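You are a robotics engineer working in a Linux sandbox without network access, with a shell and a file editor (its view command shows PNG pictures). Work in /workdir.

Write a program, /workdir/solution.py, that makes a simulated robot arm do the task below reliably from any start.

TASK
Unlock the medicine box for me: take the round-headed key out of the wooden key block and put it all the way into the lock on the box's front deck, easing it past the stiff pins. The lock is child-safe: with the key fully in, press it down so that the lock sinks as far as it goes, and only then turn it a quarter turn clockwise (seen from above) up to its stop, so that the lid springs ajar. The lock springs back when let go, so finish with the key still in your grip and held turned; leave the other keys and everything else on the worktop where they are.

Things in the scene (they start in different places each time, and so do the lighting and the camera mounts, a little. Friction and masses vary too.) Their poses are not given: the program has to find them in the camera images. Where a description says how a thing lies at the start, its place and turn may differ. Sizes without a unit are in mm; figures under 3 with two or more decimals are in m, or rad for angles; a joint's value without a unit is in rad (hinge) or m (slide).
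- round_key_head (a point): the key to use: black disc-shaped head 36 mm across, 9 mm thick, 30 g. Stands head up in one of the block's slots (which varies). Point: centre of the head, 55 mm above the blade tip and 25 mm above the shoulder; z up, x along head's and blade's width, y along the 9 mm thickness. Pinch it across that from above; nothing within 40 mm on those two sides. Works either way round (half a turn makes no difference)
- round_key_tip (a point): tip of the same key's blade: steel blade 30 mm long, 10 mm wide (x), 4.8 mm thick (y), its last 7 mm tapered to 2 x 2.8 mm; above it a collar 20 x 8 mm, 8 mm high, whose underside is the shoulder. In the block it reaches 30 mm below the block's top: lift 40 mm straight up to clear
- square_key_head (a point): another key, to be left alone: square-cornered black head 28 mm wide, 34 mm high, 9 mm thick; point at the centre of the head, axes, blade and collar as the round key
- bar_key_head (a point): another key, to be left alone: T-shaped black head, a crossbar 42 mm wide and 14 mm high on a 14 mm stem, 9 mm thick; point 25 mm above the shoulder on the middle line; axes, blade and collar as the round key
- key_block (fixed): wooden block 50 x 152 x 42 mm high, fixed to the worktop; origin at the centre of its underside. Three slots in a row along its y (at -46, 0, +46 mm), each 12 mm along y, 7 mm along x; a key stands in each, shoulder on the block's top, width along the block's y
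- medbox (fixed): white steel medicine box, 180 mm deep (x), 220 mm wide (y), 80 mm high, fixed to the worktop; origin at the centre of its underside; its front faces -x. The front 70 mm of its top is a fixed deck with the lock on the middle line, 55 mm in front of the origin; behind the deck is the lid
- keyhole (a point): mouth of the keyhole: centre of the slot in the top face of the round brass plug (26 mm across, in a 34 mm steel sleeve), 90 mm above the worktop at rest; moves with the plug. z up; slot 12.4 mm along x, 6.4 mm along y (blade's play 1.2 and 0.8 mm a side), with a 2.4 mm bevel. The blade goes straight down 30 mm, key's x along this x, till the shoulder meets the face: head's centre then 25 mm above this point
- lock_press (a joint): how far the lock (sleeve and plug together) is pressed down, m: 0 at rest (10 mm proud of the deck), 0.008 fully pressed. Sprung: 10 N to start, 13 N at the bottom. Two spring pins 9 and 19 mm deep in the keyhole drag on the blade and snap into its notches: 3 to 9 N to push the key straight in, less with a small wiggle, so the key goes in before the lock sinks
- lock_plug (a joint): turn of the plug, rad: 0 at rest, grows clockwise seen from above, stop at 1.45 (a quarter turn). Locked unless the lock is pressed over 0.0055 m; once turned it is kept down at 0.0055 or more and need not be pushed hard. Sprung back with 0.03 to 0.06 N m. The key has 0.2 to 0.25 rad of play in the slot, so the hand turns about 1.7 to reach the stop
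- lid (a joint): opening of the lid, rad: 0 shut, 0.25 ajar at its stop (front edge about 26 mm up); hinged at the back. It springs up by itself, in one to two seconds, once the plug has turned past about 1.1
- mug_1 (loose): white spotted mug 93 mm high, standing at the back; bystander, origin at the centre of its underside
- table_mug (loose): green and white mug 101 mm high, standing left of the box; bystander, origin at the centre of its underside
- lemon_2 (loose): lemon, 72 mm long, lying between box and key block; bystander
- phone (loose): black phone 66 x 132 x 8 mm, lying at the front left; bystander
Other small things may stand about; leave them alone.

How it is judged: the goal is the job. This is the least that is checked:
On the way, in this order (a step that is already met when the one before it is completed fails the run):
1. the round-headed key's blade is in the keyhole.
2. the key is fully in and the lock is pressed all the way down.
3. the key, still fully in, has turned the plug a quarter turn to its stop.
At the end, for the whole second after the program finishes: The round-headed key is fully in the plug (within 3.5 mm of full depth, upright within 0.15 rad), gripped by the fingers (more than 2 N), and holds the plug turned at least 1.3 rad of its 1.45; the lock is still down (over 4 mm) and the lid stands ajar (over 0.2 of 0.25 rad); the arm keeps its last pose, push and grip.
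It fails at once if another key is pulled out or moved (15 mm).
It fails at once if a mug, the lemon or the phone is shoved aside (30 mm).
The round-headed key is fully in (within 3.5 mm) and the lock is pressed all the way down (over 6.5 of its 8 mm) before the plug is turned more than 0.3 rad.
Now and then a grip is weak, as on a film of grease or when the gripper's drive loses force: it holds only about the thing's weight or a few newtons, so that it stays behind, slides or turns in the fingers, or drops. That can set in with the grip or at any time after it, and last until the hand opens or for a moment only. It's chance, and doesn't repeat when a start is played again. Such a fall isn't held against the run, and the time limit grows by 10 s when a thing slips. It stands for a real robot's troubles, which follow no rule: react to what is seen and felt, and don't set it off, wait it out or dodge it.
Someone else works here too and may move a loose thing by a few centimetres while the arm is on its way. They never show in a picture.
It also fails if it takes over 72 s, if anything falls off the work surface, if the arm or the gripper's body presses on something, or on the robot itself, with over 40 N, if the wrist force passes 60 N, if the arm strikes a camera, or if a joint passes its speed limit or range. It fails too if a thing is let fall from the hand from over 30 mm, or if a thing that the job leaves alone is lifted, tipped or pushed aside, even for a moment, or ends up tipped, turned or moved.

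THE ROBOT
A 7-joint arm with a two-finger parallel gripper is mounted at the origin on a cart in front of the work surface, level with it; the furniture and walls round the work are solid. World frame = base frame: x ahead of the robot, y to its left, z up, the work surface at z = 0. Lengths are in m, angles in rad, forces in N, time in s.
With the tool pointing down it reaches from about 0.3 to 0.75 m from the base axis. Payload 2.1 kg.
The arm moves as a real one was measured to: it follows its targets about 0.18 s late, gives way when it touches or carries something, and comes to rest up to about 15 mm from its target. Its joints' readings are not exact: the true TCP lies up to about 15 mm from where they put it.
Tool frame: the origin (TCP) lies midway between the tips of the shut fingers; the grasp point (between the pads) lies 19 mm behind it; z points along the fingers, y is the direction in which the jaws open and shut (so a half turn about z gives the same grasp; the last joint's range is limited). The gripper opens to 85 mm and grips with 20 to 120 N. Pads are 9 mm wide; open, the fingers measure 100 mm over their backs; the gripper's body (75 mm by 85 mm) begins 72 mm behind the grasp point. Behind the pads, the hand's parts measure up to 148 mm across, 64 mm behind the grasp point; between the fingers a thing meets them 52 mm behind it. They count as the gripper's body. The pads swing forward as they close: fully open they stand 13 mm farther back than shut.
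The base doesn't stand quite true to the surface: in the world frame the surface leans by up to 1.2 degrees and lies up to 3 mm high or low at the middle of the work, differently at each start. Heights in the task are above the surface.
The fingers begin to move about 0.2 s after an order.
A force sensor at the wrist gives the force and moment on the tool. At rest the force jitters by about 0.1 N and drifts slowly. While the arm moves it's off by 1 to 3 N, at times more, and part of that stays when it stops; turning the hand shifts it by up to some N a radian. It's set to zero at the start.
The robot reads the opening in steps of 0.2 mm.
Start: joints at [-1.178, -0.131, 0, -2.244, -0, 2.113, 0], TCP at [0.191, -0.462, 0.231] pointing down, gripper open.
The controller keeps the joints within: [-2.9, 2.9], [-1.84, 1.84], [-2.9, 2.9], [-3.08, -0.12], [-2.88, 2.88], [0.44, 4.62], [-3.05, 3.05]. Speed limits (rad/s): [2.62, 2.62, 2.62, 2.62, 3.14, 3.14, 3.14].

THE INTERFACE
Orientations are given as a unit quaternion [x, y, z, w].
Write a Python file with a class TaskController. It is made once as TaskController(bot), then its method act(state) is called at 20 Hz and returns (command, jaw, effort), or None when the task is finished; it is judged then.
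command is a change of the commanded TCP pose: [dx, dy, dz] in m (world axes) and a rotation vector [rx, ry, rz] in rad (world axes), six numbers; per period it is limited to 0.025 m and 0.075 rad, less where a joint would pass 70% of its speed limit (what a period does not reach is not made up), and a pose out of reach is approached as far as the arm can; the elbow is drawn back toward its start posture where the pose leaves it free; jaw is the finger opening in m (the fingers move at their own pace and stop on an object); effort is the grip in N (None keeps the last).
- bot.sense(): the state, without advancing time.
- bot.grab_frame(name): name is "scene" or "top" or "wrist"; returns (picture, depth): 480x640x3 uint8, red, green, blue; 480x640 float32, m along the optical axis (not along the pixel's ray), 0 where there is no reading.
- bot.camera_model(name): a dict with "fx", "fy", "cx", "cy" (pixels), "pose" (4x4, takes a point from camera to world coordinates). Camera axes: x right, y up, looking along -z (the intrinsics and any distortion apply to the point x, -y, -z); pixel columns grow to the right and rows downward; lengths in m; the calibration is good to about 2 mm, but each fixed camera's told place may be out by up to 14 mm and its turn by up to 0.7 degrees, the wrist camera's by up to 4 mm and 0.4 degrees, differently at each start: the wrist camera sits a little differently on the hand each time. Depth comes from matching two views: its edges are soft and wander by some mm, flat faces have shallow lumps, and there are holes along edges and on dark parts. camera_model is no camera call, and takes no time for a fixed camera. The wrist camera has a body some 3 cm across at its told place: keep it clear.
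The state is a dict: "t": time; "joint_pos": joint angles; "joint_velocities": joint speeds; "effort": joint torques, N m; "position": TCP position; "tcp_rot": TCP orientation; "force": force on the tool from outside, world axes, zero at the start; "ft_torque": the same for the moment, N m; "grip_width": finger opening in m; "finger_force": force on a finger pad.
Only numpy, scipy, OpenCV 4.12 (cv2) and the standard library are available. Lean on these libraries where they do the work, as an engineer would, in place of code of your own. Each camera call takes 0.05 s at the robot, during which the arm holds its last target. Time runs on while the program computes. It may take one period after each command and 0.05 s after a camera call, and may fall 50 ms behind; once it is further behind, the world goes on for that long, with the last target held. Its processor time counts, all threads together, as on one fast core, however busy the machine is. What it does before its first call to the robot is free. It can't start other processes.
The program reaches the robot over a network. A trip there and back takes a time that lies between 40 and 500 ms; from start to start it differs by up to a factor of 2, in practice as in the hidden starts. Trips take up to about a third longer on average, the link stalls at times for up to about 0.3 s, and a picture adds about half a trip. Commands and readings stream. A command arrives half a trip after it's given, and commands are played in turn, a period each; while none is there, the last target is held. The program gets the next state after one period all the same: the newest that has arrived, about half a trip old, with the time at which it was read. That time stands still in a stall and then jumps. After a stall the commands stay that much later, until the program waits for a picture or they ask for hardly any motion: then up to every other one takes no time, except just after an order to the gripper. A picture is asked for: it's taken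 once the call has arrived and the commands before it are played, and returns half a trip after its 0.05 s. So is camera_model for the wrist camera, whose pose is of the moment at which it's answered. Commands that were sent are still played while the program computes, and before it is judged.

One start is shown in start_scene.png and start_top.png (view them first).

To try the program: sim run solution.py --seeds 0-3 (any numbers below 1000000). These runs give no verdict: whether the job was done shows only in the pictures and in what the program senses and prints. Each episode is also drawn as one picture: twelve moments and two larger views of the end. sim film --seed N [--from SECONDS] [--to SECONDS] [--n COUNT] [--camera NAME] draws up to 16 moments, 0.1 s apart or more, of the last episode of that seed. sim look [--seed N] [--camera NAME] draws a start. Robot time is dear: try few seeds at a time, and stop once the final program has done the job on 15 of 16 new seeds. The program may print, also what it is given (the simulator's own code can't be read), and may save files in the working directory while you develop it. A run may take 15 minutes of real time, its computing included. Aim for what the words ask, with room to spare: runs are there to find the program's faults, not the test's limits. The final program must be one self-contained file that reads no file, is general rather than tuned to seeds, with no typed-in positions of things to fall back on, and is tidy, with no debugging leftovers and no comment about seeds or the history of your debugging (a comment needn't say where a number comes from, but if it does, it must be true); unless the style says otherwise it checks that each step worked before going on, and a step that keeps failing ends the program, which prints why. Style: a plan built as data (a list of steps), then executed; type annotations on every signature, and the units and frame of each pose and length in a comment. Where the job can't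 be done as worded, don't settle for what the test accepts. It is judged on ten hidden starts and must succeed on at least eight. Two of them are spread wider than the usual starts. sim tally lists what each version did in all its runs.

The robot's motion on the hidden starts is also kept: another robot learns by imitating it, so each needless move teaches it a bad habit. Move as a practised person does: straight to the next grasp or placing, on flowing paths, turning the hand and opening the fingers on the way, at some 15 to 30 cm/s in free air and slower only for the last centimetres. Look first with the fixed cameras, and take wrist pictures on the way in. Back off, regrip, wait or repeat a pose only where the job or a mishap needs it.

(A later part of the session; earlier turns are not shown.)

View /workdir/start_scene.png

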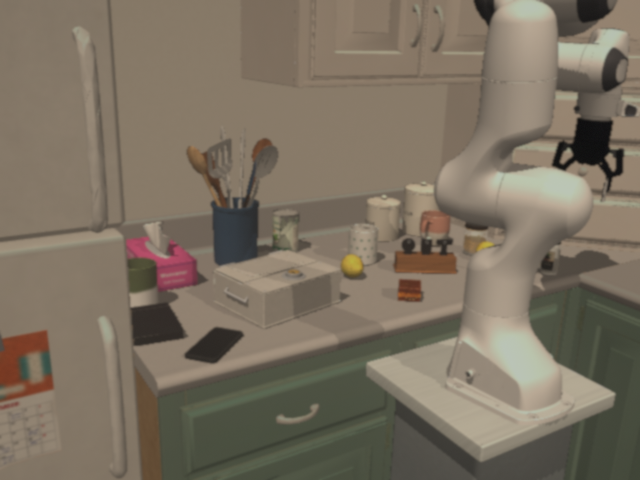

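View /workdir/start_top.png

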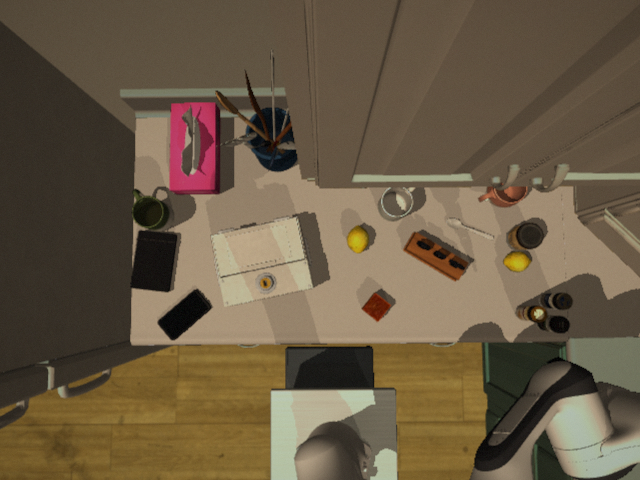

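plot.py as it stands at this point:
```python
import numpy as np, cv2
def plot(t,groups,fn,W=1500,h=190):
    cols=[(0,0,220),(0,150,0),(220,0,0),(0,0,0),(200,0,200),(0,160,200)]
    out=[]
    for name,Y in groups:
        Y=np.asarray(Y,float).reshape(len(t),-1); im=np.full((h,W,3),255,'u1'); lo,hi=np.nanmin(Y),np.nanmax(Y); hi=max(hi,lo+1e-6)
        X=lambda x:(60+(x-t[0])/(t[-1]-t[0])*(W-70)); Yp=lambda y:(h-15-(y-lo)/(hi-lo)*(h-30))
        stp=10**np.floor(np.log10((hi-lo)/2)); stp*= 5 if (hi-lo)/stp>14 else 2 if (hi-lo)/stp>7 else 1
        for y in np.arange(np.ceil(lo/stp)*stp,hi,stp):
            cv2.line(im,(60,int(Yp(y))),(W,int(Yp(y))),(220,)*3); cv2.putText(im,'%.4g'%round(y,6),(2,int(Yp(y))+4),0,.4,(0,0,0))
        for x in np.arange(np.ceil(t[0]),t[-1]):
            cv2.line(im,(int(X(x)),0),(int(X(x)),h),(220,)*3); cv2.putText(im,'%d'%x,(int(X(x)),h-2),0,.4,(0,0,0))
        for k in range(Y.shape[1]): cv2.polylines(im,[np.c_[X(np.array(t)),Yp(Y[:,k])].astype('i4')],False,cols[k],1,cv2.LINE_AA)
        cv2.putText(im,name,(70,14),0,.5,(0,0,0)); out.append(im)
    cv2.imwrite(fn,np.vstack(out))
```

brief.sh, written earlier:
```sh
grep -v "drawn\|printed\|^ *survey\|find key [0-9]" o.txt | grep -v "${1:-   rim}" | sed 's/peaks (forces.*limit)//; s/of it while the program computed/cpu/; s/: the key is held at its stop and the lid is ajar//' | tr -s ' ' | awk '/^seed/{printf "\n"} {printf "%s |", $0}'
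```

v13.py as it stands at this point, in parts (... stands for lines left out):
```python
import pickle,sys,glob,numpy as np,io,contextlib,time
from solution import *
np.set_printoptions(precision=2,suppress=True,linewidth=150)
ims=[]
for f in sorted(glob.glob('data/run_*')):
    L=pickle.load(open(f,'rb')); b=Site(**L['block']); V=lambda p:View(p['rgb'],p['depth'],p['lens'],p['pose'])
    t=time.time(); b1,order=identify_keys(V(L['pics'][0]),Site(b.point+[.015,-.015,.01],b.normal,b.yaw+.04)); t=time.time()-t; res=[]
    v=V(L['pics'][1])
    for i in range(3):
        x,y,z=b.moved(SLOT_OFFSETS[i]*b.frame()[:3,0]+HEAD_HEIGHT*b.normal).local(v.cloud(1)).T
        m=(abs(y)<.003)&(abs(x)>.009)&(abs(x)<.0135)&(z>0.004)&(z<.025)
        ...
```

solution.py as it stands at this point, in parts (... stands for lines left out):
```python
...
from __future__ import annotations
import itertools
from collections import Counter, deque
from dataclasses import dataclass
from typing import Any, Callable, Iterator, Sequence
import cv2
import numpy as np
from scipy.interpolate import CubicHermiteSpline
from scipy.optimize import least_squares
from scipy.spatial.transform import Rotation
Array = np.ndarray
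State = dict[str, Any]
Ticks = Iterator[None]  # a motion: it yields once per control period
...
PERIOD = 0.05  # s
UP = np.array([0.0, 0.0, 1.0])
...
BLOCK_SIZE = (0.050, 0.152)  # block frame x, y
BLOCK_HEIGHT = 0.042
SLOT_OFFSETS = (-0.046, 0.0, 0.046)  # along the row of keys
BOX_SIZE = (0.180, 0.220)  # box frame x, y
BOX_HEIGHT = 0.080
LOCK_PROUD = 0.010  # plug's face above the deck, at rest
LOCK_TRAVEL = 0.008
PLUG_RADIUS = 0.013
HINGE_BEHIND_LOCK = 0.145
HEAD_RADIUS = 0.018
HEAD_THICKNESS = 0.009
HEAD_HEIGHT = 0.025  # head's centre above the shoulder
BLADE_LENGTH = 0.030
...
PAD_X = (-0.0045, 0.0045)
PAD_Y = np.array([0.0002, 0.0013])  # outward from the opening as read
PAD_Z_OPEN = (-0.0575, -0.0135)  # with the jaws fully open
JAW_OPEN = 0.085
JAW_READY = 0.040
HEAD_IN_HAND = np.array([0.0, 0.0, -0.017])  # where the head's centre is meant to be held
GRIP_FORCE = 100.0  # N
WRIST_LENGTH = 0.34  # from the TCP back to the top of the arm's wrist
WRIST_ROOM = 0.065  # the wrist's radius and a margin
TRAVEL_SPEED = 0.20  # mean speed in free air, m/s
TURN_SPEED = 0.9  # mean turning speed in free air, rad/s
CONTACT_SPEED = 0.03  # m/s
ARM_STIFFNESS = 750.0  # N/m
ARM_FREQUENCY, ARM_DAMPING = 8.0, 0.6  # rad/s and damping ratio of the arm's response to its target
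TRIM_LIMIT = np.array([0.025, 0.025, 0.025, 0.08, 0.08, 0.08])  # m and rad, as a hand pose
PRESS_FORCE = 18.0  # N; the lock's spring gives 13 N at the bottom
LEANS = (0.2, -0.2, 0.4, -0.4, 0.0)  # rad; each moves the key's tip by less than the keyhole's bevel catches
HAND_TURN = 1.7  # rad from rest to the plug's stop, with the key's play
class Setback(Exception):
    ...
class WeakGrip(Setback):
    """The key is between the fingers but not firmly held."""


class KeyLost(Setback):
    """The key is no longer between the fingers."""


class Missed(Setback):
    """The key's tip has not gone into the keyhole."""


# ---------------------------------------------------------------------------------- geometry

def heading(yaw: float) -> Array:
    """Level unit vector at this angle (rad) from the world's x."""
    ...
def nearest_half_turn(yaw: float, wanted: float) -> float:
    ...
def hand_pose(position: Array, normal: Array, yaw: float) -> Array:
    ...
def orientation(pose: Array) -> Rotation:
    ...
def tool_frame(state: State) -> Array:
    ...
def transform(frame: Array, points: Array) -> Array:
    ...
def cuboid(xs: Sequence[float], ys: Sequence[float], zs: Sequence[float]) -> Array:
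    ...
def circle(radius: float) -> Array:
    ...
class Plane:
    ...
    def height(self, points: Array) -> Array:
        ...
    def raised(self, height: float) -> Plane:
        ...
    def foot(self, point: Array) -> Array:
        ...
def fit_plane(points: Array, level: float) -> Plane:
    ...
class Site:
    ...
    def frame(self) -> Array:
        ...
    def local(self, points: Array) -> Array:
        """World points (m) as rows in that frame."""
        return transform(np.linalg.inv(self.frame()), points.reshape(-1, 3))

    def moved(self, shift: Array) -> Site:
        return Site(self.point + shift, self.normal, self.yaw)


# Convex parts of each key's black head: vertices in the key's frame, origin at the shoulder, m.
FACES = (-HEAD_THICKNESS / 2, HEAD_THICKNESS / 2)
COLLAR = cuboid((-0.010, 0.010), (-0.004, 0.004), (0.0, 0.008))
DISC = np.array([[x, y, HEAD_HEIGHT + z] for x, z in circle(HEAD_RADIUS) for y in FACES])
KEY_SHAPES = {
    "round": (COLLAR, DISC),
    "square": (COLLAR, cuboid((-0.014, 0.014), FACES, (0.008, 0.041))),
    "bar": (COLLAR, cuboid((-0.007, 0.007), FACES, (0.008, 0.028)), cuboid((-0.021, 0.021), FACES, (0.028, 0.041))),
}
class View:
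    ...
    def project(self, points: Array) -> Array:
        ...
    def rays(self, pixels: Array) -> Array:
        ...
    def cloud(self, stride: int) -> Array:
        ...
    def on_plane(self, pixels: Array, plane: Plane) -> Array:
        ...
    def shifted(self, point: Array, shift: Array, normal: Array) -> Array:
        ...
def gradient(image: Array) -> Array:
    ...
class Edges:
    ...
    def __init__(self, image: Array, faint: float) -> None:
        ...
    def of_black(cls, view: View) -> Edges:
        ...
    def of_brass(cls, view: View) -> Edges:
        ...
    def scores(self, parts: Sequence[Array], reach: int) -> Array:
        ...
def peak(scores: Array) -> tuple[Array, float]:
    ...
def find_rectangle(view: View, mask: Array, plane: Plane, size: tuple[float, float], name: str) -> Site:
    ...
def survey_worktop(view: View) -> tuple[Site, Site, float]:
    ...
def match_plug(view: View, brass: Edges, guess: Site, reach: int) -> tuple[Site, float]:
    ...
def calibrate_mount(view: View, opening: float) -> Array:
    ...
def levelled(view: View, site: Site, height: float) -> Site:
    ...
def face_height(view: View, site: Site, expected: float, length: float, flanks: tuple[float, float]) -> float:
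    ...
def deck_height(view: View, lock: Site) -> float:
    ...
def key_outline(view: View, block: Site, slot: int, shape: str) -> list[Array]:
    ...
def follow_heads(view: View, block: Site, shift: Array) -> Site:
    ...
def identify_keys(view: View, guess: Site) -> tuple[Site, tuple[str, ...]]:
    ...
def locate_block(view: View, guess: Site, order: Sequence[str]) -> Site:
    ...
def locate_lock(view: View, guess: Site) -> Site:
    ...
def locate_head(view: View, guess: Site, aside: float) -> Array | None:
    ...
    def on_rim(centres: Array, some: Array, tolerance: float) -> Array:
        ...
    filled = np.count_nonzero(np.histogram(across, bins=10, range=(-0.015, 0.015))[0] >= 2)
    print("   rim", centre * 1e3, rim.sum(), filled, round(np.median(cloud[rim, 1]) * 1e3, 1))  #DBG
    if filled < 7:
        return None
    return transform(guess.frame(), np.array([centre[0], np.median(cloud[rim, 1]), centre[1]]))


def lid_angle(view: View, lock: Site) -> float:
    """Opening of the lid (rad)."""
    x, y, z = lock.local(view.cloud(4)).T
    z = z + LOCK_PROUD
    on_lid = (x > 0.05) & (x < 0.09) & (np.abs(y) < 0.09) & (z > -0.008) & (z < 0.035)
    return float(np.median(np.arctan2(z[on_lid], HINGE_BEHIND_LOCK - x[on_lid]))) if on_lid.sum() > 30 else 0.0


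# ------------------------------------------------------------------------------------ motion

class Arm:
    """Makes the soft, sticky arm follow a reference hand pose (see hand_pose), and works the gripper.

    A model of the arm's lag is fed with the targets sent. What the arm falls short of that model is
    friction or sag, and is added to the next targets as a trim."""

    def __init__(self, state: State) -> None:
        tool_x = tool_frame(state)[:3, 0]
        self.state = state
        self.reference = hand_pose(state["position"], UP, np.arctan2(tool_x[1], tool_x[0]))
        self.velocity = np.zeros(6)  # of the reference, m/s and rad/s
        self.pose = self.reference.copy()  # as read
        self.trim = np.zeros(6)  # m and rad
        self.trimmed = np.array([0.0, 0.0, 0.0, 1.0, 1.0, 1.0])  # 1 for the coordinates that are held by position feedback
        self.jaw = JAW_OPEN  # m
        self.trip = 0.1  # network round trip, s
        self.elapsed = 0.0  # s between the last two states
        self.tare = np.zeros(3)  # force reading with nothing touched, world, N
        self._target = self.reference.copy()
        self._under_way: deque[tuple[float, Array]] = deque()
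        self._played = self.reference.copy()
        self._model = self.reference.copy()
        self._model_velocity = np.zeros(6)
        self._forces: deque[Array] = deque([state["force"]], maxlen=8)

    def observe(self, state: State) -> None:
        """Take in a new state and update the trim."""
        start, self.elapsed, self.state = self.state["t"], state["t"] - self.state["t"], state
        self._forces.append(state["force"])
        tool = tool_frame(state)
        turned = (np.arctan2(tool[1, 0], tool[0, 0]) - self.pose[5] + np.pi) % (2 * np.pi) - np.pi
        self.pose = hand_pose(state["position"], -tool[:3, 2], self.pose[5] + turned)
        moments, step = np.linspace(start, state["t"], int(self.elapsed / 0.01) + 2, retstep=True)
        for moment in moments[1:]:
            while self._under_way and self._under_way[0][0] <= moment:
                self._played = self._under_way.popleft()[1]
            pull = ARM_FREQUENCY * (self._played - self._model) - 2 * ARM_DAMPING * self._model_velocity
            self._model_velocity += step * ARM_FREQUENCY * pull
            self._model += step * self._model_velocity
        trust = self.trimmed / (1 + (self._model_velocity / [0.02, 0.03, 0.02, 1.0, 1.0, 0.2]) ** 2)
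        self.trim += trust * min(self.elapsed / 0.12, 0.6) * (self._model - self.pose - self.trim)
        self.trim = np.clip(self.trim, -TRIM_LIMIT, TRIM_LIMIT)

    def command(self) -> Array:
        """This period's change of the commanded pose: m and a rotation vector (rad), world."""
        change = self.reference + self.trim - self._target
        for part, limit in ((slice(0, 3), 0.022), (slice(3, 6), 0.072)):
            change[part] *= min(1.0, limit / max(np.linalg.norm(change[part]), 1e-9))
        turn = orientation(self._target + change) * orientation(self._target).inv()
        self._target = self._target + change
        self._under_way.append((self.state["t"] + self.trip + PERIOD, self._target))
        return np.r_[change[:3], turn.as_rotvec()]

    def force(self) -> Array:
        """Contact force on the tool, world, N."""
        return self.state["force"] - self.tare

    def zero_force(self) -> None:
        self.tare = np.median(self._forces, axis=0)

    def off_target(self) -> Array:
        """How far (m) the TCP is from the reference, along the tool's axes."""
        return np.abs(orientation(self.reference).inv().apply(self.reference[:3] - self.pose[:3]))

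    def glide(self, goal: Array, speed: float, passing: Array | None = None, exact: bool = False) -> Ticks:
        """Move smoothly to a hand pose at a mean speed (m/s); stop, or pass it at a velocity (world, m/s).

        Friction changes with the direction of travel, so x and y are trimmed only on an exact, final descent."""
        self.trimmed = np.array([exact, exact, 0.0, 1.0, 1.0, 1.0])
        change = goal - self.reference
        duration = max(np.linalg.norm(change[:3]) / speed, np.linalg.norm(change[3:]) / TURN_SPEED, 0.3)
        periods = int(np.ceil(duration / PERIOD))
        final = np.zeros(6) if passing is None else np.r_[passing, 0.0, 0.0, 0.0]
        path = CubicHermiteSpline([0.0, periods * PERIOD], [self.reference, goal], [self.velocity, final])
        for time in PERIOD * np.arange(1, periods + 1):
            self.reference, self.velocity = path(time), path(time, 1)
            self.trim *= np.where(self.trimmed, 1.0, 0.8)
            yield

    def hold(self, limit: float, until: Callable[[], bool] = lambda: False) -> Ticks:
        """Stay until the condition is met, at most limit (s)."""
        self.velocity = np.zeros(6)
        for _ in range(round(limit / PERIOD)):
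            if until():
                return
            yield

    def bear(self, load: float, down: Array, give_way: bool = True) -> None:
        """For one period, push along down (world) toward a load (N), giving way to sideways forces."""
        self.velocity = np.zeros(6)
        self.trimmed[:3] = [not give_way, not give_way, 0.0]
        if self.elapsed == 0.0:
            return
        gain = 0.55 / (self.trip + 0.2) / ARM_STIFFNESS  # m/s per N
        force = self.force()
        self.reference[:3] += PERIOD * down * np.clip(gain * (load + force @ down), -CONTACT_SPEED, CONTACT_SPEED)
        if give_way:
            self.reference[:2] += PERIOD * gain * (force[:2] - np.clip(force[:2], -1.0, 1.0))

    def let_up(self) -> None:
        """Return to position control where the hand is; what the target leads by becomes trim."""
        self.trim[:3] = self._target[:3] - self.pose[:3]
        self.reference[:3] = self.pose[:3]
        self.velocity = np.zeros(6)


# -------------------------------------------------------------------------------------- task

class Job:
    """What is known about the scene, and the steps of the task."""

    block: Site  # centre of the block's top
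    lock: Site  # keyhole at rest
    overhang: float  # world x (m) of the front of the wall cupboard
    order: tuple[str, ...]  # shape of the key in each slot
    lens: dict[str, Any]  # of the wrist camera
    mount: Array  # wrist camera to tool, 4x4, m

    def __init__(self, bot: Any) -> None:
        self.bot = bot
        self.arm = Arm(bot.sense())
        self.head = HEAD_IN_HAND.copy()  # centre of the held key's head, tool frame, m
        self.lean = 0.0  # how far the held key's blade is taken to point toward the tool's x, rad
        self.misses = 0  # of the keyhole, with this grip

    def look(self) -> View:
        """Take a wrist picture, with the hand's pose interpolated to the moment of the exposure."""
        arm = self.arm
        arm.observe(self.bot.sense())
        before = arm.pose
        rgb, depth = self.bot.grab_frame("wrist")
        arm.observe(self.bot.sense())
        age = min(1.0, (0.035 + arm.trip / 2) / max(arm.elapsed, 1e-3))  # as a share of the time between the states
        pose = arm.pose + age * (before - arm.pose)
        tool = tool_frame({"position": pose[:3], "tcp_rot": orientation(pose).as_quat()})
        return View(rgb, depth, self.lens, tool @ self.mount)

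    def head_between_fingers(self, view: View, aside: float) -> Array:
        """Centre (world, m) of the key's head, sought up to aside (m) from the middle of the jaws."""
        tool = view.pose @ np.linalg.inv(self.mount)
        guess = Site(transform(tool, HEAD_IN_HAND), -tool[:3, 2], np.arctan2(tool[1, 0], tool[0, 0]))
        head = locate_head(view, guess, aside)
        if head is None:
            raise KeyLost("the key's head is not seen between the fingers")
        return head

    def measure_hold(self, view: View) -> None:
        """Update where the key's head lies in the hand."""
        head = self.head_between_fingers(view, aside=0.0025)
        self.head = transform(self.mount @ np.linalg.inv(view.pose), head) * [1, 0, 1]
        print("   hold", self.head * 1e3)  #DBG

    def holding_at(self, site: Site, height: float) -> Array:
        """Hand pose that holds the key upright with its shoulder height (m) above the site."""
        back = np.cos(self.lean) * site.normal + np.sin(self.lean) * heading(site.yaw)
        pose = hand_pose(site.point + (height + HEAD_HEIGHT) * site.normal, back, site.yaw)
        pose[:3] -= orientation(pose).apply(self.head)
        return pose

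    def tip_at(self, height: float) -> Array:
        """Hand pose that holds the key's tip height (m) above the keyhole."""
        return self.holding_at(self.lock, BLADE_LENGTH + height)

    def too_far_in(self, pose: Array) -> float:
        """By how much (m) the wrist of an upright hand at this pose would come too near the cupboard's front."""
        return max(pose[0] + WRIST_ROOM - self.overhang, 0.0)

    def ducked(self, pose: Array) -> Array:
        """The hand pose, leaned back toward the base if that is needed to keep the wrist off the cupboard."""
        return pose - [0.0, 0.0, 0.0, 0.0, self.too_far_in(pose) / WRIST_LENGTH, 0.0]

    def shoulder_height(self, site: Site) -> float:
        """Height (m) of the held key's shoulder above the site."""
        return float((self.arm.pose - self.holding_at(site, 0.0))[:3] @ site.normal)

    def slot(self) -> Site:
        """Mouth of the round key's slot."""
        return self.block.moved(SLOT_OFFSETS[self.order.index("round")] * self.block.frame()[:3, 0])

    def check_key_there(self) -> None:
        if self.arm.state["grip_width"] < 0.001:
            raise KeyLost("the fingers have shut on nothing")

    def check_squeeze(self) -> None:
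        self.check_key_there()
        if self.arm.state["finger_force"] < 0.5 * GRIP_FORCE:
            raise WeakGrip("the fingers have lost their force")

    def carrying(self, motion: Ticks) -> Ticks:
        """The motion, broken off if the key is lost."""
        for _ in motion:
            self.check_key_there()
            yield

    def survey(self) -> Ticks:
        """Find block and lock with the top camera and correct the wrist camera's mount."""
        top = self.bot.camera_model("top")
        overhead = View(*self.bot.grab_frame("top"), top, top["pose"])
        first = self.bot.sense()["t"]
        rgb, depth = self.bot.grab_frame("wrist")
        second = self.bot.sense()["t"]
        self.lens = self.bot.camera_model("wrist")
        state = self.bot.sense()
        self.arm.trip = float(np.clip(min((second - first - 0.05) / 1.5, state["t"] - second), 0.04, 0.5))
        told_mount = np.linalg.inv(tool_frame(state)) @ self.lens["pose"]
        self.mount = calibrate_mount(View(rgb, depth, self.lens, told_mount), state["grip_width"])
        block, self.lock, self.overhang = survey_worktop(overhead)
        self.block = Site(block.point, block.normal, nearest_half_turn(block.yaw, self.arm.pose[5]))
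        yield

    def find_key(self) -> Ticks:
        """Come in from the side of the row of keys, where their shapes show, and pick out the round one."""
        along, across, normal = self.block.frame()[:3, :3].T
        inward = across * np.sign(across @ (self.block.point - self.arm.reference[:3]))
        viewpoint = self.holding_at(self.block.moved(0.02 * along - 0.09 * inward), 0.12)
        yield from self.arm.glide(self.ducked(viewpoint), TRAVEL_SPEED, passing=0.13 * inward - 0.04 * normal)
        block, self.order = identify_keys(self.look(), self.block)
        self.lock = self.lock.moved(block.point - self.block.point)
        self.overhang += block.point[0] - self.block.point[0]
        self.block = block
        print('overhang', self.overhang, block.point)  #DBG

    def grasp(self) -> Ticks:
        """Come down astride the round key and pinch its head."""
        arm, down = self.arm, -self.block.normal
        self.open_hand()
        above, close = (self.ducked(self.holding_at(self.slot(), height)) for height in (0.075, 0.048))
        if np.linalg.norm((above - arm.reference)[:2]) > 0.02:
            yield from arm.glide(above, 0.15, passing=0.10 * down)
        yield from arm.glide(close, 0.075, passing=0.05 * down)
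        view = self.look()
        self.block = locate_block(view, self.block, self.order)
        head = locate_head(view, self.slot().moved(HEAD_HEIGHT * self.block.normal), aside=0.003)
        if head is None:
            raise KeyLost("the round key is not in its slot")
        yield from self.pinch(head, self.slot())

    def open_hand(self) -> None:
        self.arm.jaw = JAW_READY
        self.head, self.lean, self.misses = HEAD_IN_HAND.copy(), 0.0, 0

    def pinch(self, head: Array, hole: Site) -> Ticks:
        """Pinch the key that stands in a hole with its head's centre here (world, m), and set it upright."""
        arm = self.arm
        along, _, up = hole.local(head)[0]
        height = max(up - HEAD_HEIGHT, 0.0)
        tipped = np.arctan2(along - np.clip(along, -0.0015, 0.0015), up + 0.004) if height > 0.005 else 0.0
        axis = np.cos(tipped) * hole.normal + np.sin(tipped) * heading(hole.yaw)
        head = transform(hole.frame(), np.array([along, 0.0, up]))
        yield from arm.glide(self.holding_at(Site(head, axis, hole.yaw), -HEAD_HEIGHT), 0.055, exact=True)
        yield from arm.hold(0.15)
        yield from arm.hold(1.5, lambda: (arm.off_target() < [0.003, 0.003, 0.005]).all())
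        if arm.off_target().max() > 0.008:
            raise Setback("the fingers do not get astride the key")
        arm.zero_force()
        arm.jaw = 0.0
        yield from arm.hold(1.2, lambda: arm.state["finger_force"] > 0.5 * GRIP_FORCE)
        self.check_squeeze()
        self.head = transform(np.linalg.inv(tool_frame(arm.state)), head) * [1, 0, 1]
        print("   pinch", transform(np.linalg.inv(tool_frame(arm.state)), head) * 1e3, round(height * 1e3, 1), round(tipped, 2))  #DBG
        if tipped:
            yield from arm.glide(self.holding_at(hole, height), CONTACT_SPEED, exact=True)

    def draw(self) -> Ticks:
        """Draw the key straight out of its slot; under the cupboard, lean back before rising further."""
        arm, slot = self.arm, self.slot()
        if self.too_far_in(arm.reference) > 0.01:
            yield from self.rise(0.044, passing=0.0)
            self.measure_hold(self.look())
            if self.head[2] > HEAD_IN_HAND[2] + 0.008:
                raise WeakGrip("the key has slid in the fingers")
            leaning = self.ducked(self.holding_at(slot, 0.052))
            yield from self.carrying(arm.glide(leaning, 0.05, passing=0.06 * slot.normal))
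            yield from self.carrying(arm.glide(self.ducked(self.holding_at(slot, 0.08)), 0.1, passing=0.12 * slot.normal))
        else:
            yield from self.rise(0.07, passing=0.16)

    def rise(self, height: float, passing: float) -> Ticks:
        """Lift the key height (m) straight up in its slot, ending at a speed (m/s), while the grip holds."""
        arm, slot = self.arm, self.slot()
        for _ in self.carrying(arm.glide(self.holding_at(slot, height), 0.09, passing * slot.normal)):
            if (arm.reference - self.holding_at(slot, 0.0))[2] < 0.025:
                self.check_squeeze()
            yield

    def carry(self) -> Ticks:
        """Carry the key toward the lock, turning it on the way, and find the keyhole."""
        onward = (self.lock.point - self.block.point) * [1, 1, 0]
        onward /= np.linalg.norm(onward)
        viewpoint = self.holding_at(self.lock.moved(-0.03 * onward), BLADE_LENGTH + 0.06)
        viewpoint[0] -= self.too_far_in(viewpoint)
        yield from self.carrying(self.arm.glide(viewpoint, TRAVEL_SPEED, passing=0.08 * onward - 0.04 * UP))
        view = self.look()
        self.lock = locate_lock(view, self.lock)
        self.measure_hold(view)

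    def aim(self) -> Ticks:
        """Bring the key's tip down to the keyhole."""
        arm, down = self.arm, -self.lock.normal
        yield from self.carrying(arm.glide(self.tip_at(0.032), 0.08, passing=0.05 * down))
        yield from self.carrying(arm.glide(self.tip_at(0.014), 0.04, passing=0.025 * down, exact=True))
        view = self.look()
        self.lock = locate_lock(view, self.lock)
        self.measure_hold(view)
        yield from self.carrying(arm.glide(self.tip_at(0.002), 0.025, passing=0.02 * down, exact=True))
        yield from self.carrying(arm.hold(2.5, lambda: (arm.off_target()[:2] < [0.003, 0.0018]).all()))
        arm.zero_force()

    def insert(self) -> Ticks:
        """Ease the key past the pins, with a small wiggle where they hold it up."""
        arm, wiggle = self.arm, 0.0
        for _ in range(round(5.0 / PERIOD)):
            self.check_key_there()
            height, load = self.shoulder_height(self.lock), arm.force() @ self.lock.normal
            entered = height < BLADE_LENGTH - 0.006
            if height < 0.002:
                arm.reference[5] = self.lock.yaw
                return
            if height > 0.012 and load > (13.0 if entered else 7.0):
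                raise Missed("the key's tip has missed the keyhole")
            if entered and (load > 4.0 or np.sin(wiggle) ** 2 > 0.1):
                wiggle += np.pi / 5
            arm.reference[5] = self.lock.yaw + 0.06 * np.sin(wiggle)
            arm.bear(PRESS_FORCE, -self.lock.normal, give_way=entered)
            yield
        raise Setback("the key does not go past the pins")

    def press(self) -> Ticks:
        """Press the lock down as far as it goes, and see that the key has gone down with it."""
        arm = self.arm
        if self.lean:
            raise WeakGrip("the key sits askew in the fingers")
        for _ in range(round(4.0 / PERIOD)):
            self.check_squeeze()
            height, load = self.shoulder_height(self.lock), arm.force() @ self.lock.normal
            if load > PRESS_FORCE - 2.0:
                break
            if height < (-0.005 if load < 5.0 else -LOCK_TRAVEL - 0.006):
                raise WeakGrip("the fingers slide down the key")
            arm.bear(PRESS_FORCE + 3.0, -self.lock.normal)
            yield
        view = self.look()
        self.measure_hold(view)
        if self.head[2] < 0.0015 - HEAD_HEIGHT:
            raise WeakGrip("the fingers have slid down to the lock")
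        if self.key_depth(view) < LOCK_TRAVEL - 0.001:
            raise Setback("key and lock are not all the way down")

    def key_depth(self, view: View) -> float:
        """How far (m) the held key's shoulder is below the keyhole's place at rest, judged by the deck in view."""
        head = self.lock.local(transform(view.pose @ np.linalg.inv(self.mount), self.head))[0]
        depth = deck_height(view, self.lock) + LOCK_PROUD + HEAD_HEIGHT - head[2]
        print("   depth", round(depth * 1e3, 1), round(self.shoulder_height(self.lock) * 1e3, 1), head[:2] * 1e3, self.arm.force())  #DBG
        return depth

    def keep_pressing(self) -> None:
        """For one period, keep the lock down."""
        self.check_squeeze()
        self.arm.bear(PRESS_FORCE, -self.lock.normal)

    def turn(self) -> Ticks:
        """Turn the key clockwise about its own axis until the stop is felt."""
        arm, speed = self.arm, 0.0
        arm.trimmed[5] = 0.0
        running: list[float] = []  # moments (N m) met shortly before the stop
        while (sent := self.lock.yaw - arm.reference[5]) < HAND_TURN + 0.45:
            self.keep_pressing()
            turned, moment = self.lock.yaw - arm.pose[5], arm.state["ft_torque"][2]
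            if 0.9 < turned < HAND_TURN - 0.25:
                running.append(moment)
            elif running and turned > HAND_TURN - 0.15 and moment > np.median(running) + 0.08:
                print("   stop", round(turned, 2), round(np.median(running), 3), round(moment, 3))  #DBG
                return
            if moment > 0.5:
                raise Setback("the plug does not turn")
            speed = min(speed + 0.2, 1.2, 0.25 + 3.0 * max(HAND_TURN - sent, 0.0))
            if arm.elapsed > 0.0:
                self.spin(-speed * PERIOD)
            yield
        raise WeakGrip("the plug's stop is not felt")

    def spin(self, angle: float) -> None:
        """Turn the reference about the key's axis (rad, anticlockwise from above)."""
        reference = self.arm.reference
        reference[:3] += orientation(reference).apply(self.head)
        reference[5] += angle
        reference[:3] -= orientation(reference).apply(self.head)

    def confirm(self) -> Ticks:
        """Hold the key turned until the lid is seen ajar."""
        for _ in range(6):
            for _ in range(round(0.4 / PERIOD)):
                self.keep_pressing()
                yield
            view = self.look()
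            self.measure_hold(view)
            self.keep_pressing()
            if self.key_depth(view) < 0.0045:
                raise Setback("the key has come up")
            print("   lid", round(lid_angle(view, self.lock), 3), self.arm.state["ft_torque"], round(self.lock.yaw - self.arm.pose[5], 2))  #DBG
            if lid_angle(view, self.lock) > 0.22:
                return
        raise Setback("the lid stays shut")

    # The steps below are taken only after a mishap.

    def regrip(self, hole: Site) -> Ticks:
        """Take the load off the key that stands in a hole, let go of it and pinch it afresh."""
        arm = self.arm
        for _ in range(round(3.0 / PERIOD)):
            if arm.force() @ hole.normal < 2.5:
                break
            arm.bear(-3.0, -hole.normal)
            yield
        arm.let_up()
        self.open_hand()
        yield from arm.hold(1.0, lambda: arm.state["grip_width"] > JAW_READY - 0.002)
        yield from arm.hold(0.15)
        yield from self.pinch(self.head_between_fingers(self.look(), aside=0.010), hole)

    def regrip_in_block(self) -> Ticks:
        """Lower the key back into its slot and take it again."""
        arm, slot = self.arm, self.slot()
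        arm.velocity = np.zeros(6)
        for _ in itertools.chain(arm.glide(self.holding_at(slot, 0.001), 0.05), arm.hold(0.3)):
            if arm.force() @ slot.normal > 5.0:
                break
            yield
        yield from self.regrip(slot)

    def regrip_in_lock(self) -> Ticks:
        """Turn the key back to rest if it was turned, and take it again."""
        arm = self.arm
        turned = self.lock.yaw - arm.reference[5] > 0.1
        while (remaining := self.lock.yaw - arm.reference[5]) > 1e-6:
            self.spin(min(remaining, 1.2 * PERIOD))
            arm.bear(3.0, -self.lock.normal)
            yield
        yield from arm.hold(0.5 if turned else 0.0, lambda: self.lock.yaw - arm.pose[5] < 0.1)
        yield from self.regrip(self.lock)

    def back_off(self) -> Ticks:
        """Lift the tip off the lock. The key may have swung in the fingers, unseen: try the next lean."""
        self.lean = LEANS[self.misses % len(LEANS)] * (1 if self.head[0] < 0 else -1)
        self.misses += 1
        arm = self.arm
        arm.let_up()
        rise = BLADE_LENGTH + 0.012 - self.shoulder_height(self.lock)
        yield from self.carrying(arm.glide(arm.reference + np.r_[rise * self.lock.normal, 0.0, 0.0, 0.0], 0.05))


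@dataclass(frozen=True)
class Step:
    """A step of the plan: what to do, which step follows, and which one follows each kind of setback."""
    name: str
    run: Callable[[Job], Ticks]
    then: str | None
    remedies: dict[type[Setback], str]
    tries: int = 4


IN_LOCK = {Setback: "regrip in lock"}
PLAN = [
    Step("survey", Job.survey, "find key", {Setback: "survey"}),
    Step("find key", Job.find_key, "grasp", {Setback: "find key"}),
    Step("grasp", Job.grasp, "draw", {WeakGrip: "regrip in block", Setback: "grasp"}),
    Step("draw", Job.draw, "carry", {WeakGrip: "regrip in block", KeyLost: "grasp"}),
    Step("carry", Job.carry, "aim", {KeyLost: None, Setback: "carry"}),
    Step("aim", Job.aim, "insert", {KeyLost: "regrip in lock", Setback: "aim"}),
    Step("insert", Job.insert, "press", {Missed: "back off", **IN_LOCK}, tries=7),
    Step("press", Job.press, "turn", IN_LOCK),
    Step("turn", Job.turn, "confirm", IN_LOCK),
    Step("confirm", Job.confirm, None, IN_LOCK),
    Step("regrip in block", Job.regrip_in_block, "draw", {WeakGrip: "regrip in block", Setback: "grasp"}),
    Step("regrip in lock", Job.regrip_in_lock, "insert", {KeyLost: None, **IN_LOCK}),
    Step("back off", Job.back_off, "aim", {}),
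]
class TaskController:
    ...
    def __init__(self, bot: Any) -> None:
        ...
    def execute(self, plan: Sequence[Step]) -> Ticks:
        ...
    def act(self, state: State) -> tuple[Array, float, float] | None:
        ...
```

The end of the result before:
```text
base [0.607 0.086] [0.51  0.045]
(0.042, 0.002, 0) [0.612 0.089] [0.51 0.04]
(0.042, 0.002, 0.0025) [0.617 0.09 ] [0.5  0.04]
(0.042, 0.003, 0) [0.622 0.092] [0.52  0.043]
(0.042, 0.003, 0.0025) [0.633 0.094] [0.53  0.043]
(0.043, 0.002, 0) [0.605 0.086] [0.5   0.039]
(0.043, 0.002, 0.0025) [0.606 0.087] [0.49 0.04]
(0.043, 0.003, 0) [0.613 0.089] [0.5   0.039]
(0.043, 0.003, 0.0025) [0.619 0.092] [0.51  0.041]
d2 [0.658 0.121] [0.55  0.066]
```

```bash
cd /workdir; python3 - <<'E'
exec(open('ed.py').read())
between("# Convex parts of each key's","\n\n# ------",'''def slab(half_width: float, bottom: float, top: float) -> Array:
    """Vertices (key frame, m) of a flat part of a key's head, whose top and bottom edges are rounded."""
    xs, face, edge = (-half_width, half_width), HEAD_THICKNESS / 2, 0.0025
    return np.vstack([cuboid(xs, (-face, face), (bottom + edge, top - edge)),
                      cuboid(xs, (edge - face, face - edge), (bottom, top))])


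# Convex parts of each key's black head: vertices in the key's frame, origin at the shoulder, m.
COLLAR = cuboid((-0.010, 0.010), (-0.004, 0.004), (0.0, 0.008))
DISC = np.array([[x, side * y, HEAD_HEIGHT + z] for side in (-1, 1)
                 for y, radius in ((0.003, HEAD_RADIUS), (HEAD_THICKNESS / 2, HEAD_RADIUS - 0.0013))
                 for x, z in circle(radius)])
KEY_SHAPES = {
    "round": (COLLAR, DISC),
    "square": (COLLAR, slab(0.014, 0.008, 0.042)),
    "bar": (COLLAR, slab(0.007, 0.005, 0.035), slab(0.021, 0.028, 0.042)),
}
''')
rep('''def lid_angle''','''def is_round(view: View, head: Site) -> bool:
    """Whether the top of the head with this centre falls away to both sides, as only the round key's does."""
    x, y, z = head.local(view.cloud(2)).T
    flanks = (np.abs(y) < 0.003) & (np.abs(np.abs(x) - 0.0115) < 0.0025) & (z > 0.004) & (z < 0.025)
    print("   round", flanks.sum(), np.median(np.hypot(x, z)[flanks]) * 1e3)  #DBG
    return flanks.sum() < 5 or np.median(np.hypot(x, z)[flanks]) < HEAD_RADIUS + 0.0012


def lid_angle''')
between("        head = locate_head(view, self.slot()","        yield from self.pinch(head, self.slot())",'''        expected = self.slot().moved(HEAD_HEIGHT * self.block.normal)
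        head = locate_head(view, expected, aside=0.003)
        if head is None:
            raise KeyLost("the round key is not in its slot")
        if not is_round(view, Site(head, expected.normal, expected.yaw)):
            raise WrongKey("the key under the hand is not the round one")
''')
rep('''class Missed(''','''class WrongKey(Setback):
    """The hand is over one of the other keys."""


class Missed(''')
rep('''"draw", {WeakGrip: "regrip in block", Setback: "grasp"}),
    Step("draw"''','''"draw", {WeakGrip: "regrip in block", WrongKey: "find key", Setback: "grasp"}),
    Step("draw"''')
rep("0.02 * along - 0.09 * inward","0.03 * along - 0.09 * inward")
save()
E
cat > v13.py <<'E'
import pickle,sys,glob,numpy as np,io,contextlib,time
from solution import *
for f in sorted(glob.glob('data/run_*')):
    L=pickle.load(open(f,'rb')); b=Site(**L['block']); V=lambda p:View(p['rgb'],p['depth'],p['lens'],p['pose'])
    o=io.StringIO(); res=[]
    with contextlib.redirect_stdout(o):
        b1,order=identify_keys(V(L['pics'][0]),b); v=V(L['pics'][1]); m=o.getvalue().split()[-1]
        for i in range(3):
            e=b.moved(SLOT_OFFSETS[i]*b.frame()[:3,0]+HEAD_HEIGHT*b.normal); h=locate_head(v,e,.003)
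            if h is not None: r=is_round(v,Site(h,e.normal,e.yaw)); res.append((order[i][0],bool(r),o.getvalue().split()[-2],o.getvalue().split()[-1][:4]))
    print(m,*res)
E
python3 v13.py; python3 mkdev.py; sim run dev.py --seeds 16 > o.txt; sh brief.sh zzz
```

```text
0.168 ('s', False, '93', '19.7') ('b', False, '84', '19.9') ('r', True, '61', '17.7')
0.137 ('s', False, '69', '19.8') ('b', False, '62', '20.0') ('r', True, '71', '17.9')
0.142 ('s', False, '83', '20.2') ('r', True, '70', '18.0') ('b', True, '48', '17.7')
0.152 ('s', False, '88', '20.0') ('r', True, '56', '17.9') ('b', False, '90', '20.0')
0.156 ('r', True, '35', '17.8') ('s', False, '42', '20.3')
0.107 ('r', True, '50', '18.0') ('b', False, '85', '19.6')
0.112 ('r', True, '60', '17.9') ('b', False, '46', '19.5')
0.131 ('s', False, '76', '20.0') ('b', False, '86', '20.0') ('r', True, '67', '17.8')
0.092 ('b', False, '116', '20.4') ('s', False, '91', '19.7') ('r', True, '72', '17.9')
0.083 ('b', False, '104', '20.0') ('r', True, '44', '18.0') ('s', False, '56', '19.8')
0.12 ('b', False, '100', '20.1') ('s', False, '76', '19.9') ('r', True, '51', '17.9')
0.112 ('b', False, '103', '20.1') ('s', False, '57', '20.1') ('r', True, '47', '17.9')
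0.126 ('r', True, '60', '17.7')
0.142 ('s', False, '47', '19.7') ('r', True, '66', '17.8') ('b', False, '46', '20.1')
0.096 ('s', False, '85', '20.0') ('b', False, '65', '20.2') ('r', True, '42', '18.0')
0.096 ('s', False, '82', '19.6') ('b', False, '54', '19.8') ('r', True, '72', '18.0')
0.13 ('r', True, '65', '17.9') ('s', False, '64', '19.3')
0.07 ('b', False, '85', '20.2') ('r', True, '55', '17.8')
0.1 ('s', False, '78', '19.8') ('b', False, '69', '20.4') ('r', True, '48', '17.7')
0.145 ('s', False, '83', '19.9') ('b', False, '52', '19.8') ('r', True, '62', '17.8')
0.126 ('s', False, '56', '19.8') ('r', True, '58', '17.9') ('b', False, '60', '19.4')
0.141 ('s', False, '87', '19.9') ('b', False, '49', '19.7') ('r', True, '70', '18.0')

seed 16: ran (24.34 s, 0.07 s cpu) | : {'wrist_N': 21.21, 'joint_speed': 0.38} | keys ('square', 'bar', 'round') 0.66 0.139 | overhang 0.5804466336611483 [ 0.5405 -0.1955 0.0498] | grasp 2.4 | row 0.56 [-1.0901 2.3329 0.7484] | rim [ 0.0627 -0.3217] 235 10 0.0 | round 65 17.91659316359124 | pinch [ -3.7662 1.2338 -16.226 ] 0.0 0.0 | draw 5.3167 | rim [ -5.7287 -25.653 ] 252 10 -0.2 | hold [-5.7286 0. 8.653 ] | Setback at 'draw': the key has slid in the fingers; going on with 'regrip in block'. | regrip in block 6.0167 | rim [ -5.2755 -31.5838] 368 10 1.4 | pinch [ -0.0585 0.0504 -14.5715] 0.0 0.0 | draw 9.2667 | Setback at 'draw': the fingers have lost their force; going on with 'regrip in block'. | regrip in block 9.5083 | rim [-0.2764 -6.1668] 538 10 1.6 | pinch [ -0.6705 0.1654 -14.8853] 0.0 0.0 | draw 12.4667 | rim [-0.6617 -1.9059] 309 10 0.0 | hold [ -0.6617 -0. -15.0941] | carry 13.875 | lock 0.67 [-0.8801 6.5461 1.5495] | rim [-0.4434 -1.7766] 336 10 -0.0 | hold [ -0.4434 0. -15.2234] | aim 15.4167 | lock 0.58 [-1.1573 3.311 1.1081] | rim [-0.5053 -1.8454] 332 10 -0.1 | hold [ -0.5052 0. -15.1546] | insert 17.2333 | press 18.6833 | rim [-0.884 -1.9005] 328 10 -0.2 | hold [ -0.884 0. -15.0995] | depth 8.7 -8.9 [-1.8176 1.6924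] [-5.4839 -0.5809 18.4968] | turn 19.6917 | stop 1.73 0.071 0.185 | confirm 21.9 | rim [-0.5867 -1.8083] 341 10 -0.0 | hold [ -0.5867 0. -15.1917] | depth 8.2 -8.9 [-1.374 -0.1167] [ 1.0563 -0.925 15.4638] | lid 0.213 [-0.3511 -0.4833 0.2257] 1.8 | rim [-0.2401 -1.6458] 305 10 0.0 | hold [ -0.2401 -0. -15.3542] | depth 8.1 -8.8 [-1.3103 -0.4699] [ 0.4837 -0.813 17.5873] | lid 0.247 [-0.463 -0.2535 0.2409] 1.8 | Done. | WEAK [ 5.5583 50.6944 7.296 0. ] [12.4167 26.3762 7.98 0. ] 61 | saved data/run_215343837214.pkl trip 0.067 t 22.9 |1 run |
```

```bash
cd /workdir; python3 - <<'E'
exec(open('ed.py').read())
rep("self.rise(0.044, passing=0.0)","self.rise(0.044, 0.05, passing=0.0)")
rep("self.rise(0.07, passing=0.16)","self.rise(0.07, 0.09, passing=0.16)")
rep("def rise(self, height: float, passing: float)","def rise(self, height: float, speed: float, passing: float)")
rep("in its slot, ending at a speed (m/s), while the grip holds","in its slot, at a mean and a final speed (m/s), while the grip holds")
rep("height), 0.09, passing * slot.normal)","height), speed, passing * slot.normal)")
rep("tries: int = 4","tries: int = 7"); rep(", tries=7)",")")
save()
E
cat > v15.py <<'E'
import pickle,sys,numpy as np
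from plot import plot
L=pickle.load(open(sys.argv[1],'rb')); log=L['log']; G=lambda k:np.array([l[k] for l in log]); t=G('t')
from scipy.spatial.transform import Rotation as R
top=G('position')-R.from_quat(G('tcp_rot')).apply([0,0,.343])
plot(t,[('wrist top x,z',np.clip(top[:,[0,2]],.38,.6)),('tilt',G('pose')[:,3:5]),('err',G('err')[:,:3]*1e3),('F',G('force')),('tau 1,3,6',G('effort')[:,[0,2,5]]),('tau 2,4',abs(G('effort')[:,[1,3]])),('z-block',np.clip((G('position')[:,2]-L['block']['point'][2])*1e3,0,130))],'a.png')
E
python3 v15.py data/run_215343837214.pkl
```

View /workdir/a.png

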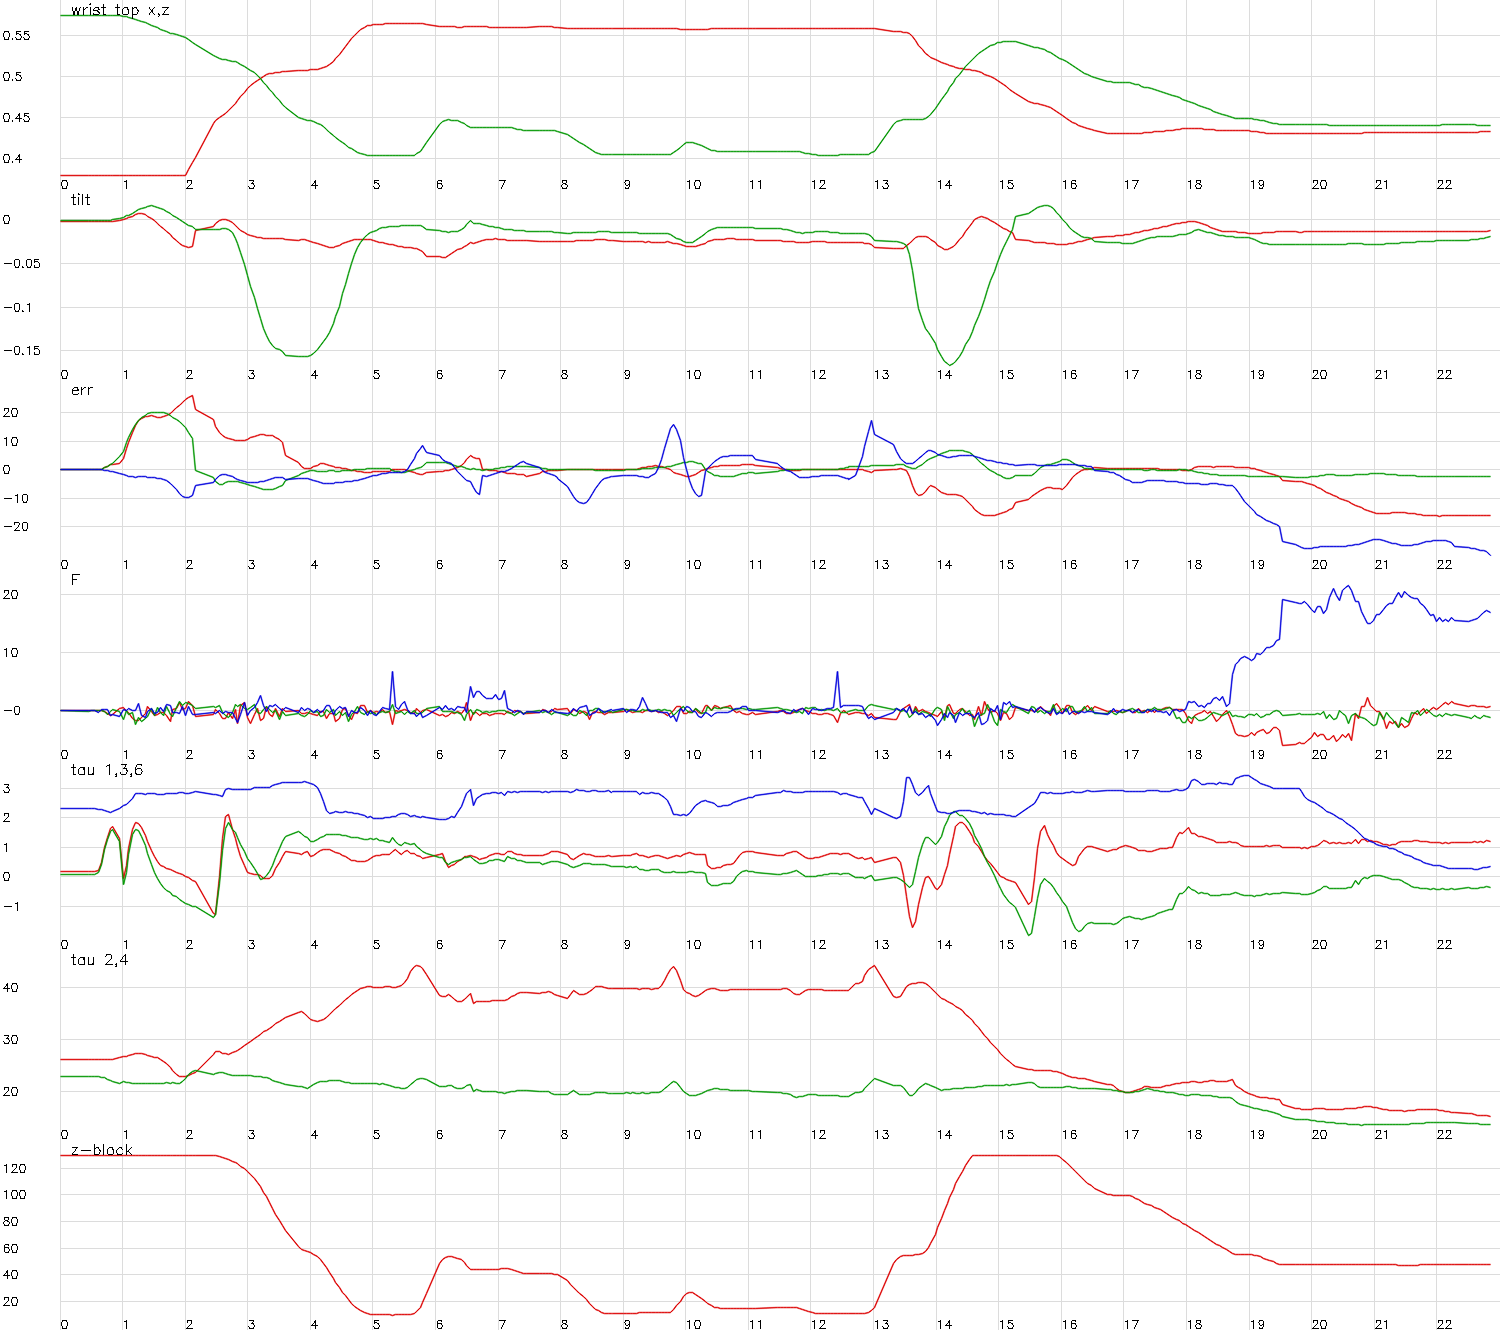

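```bash
cd /workdir; python3 - <<'E'
exec(open('ed.py').read())
rep('''                break
            yield
        yield from self.regrip(slot)
''','''                break
            yield
        if self.shoulder_height(slot) > 0.02:
            self.measure_hold(self.look())
            if self.shoulder_height(slot) > 0.02:
                arm.let_up()
                raise Missed("the key does not go back into its slot")
        yield from self.regrip(slot)
''')
rep('''Job.regrip_in_block, "draw", {WeakGrip: "regrip in block",''','''Job.regrip_in_block, "draw", {WeakGrip: "regrip in block", Missed: "draw",''')
rep("The key's tip has not gone into the keyhole.","The key's tip has not gone into its hole.")
save()
E
cat > faults.py <<'E'
_F={'on':False,'done':False,'step':None,'n':0}
_p0=print
def print(*a):
    if len(a)==2 and isinstance(a[1],float) and not a[0].startswith(' '): _F['step']=a[0]
    _p0(*a)
_obs=Arm.observe
def _spoofed(self,state):
    if _F['on'] and MODE in('grease_insert','left','grease_aim'): state=dict(state,finger_force=100.,grip_width=.006)
    _obs(self,state)
Arm.observe=_spoofed
if MODE.startswith('lean'):
    _oh=Job.open_hand
    def _o(self):
        _oh(self)
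        if not _F['done']: self.lean=float(MODE[4:])
    Job.open_hand=_o
def fault(job,state,out):
    a=job.arm
    if MODE.startswith('lean'):
        if _F['step']=='carry' and not _F['done']: _F['done']=True; job.lean=0.0
        return out
    if not _F['done'] and not _F['on']:
        _F['on']=(MODE=='grease_insert' and _F['step']=='insert' and job.shoulder_height(job.lock)<.026) or (MODE=='grease_aim' and _F['step']=='insert') or (MODE=='left' and _F['step']=='draw') or (MODE=='turn' and _F['step']=='turn' and job.lock.yaw-a.pose[5]>.7)
    if _F['on']:
        _F['n']+=1
        if out[1]>0 or (MODE=='left' and job.shoulder_height(job.slot())>.036): _F['on']=False;_F['done']=True
        else: return out[0],(.0105 if MODE=='turn' else .0095),out[2]
    return out
E
cat > inj.sh <<'E'
(echo "MODE='$1'"; cat faults.py) > f_tmp.py; python3 mkdev.py f_tmp.py; cp dev.py dev_$1.py; sim run dev_$1.py --seeds $2 > o.txt; echo; echo "== $1"; sh brief.sh "   rim\|keys\|overhang\|row\|round \|lock 0"
E
sh inj.sh grease_insert 17; sh inj.sh turn 18; sh inj.sh left 20; sh inj.sh lean0.25 14
```

```text

== grease_insert

seed 17: ran (36.03 s, 0.05 s cpu) | : {'wrist_N': 24.96, 'joint_speed': 0.29} | grasp 1.5083 | pinch [ -1.008 0.5167 -14.6574] 0.0 0.0 | draw 4.4417 | carry 5.2917 | hold [ -2.0158 0. -14.9658] | aim 7.6083 | hold [ -2.1511 0. -14.8603] | insert 9.375 | press 10.775 | Setback at 'press': the fingers slide down the key; going on with 'regrip in lock'. | regrip in lock 11.025 | Setback at 'regrip in lock': the fingers do not get astride the key; going on with 'regrip in lock'. | regrip in lock 14.125 | Setback at 'regrip in lock': the fingers do not get astride the key; going on with 'regrip in lock'. | regrip in lock 17.4833 | Setback at 'regrip in lock': the fingers do not get astride the key; going on with 'regrip in lock'. | regrip in lock 20.9417 | Setback at 'regrip in lock': the fingers do not get astride the key; going on with 'regrip in lock'.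 | regrip in lock 24.2 | Setback at 'regrip in lock': the fingers do not get astride the key; going on with 'regrip in lock'. | regrip in lock 27.6167 | Setback at 'regrip in lock': the fingers do not get astride the key; going on with 'regrip in lock'. | regrip in lock 30.9583 | Giving up at 'regrip in lock': the fingers do not get astride the key. | WEAK [10.275 8.9957 8.892 0. ] [10.9667 0.0022 9.576 0. ] 15 | saved data/run_215452885639.pkl trip 0.056 t 34.4 |1 run |
== turn

seed 18: ran (22.48 s, 0.07 s cpu) | : {'wrist_N': 23.68, 'joint_speed': 0.39} | grasp 1.6667 | pinch [ -0.869 1.1784 -14.9836] 0.0 0.0 | draw 4.6083 | carry 5.4667 | hold [ -2.3405 -0. -16.3335] | aim 7.5167 | hold [ -2.5046 -0. -16.0821] | insert 9.2167 | press 10.7167 | hold [ -2.65 -0. -16.2037] | depth 8.7 -8.7 [-1.7429 0.5719] [-5.9658 -1.1635 18.7273] | turn 11.7167 | Setback at 'turn': the fingers have lost their force; going on with 'regrip in lock'. | regrip in lock 13.0167 | pinch [ 0.8107 -0.4599 -19.82 ] 0.0 0.0 | insert 16.9167 | press 16.9167 | hold [ 0.8968 -0. -20.005 ] | depth 8.6 -8.6 [-1.8312 -0.1916] [-4.6678 -1.7324 17.1805] | turn 18.3667 | stop 1.72 0.057 0.165 | confirm 20.6167 | hold [ 1.1668 0. -20.0208] | depth 8.7 -8.8 [-1.0668 -0.4821] [-0.4683 -0.3796 18.0181] | lid 0.224 [-0.2675 0.0971 0.2116] 1.78 | Done. | WEAK [13.0167 1.4141 9.348 0. ] [16.8667 0. 12.768 0. ] 50 | saved data/run_215498504225.pkl trip 0.058 t 21.0 |1 run |
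== left

seed 20: ran (8.21 s, 0.11 s cpu) | : {'wrist_N': 3.75, 'joint_speed': 0.21} | grasp 2.1167 | pinch [ -1.1427 1.1826 -14.7953] 0.0 0.0 | draw 5.1833 | carry 6.0333 | Giving up at 'carry': the fingers have shut on nothing. | WEAK [5.525 0.0049 9.348 0. ] [6.5167 0. 0.228 0. ] 21 | saved data/run_215519586984.pkl trip 0.067 t 6.5 |1 run |
== lean0.25

seed 14: ran (28.39 s, 0.07 s cpu) | : {'wrist_N': 19.84, 'joint_speed': 0.41} | grasp 2.1417 | pinch [ 0.1724 0.1573 -13.5241] 0.0 0.0 | draw 5.1 | carry 5.9583 | hold [ -0.8586 0. -13.193 ] | aim 8.275 | hold [ -1.0551 0. -13.1561] | insert 10.8417 | Setback at 'insert': the key's tip has missed the keyhole; going on with 'back off'. | back off 11.55 | aim 11.85 | hold [ -1.1195 -0. -13.1261] | insert 13.4667 | press 14.9667 | Setback at 'press': the key sits askew in the fingers; going on with 'regrip in lock'. | regrip in lock 14.9667 | pinch [ -1.2552 2.1887 -19.039 ] 0.0 0.0 | insert 18.475 | press 18.475 | Setback at 'press': the fingers have lost their force; going on with 'regrip in lock'. | regrip in lock 18.725 | pinch [ 1.744 1.1783 -23.0736] 0.8 0.0 | insert 22.45 | press 22.45 | hold [ 1.5869 -0. -23.1266] | depth 8.5 -7.7 [-1.7023 2.7828] [-5.3734 -1.8588 19.132 ] | turn 24.15 | stop 1.76 0.08 0.168 | confirm 26.5 | hold [ 1.7701 -0. -23.0791] | depth 9.0 -7.9 [-1.1938 2.6458] [-0.3215 -0.0169 17.9327] | lid 0.251 [ 0.009 -0.1703 0.2412] 1.82 | Done. | WEAK [17.775 0. 39.9 0. ] [22.4083 0. 12.768 0. ] 26 | saved data/run_215582723833.pkl trip 0.067 t 26.9 |1 run |
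```

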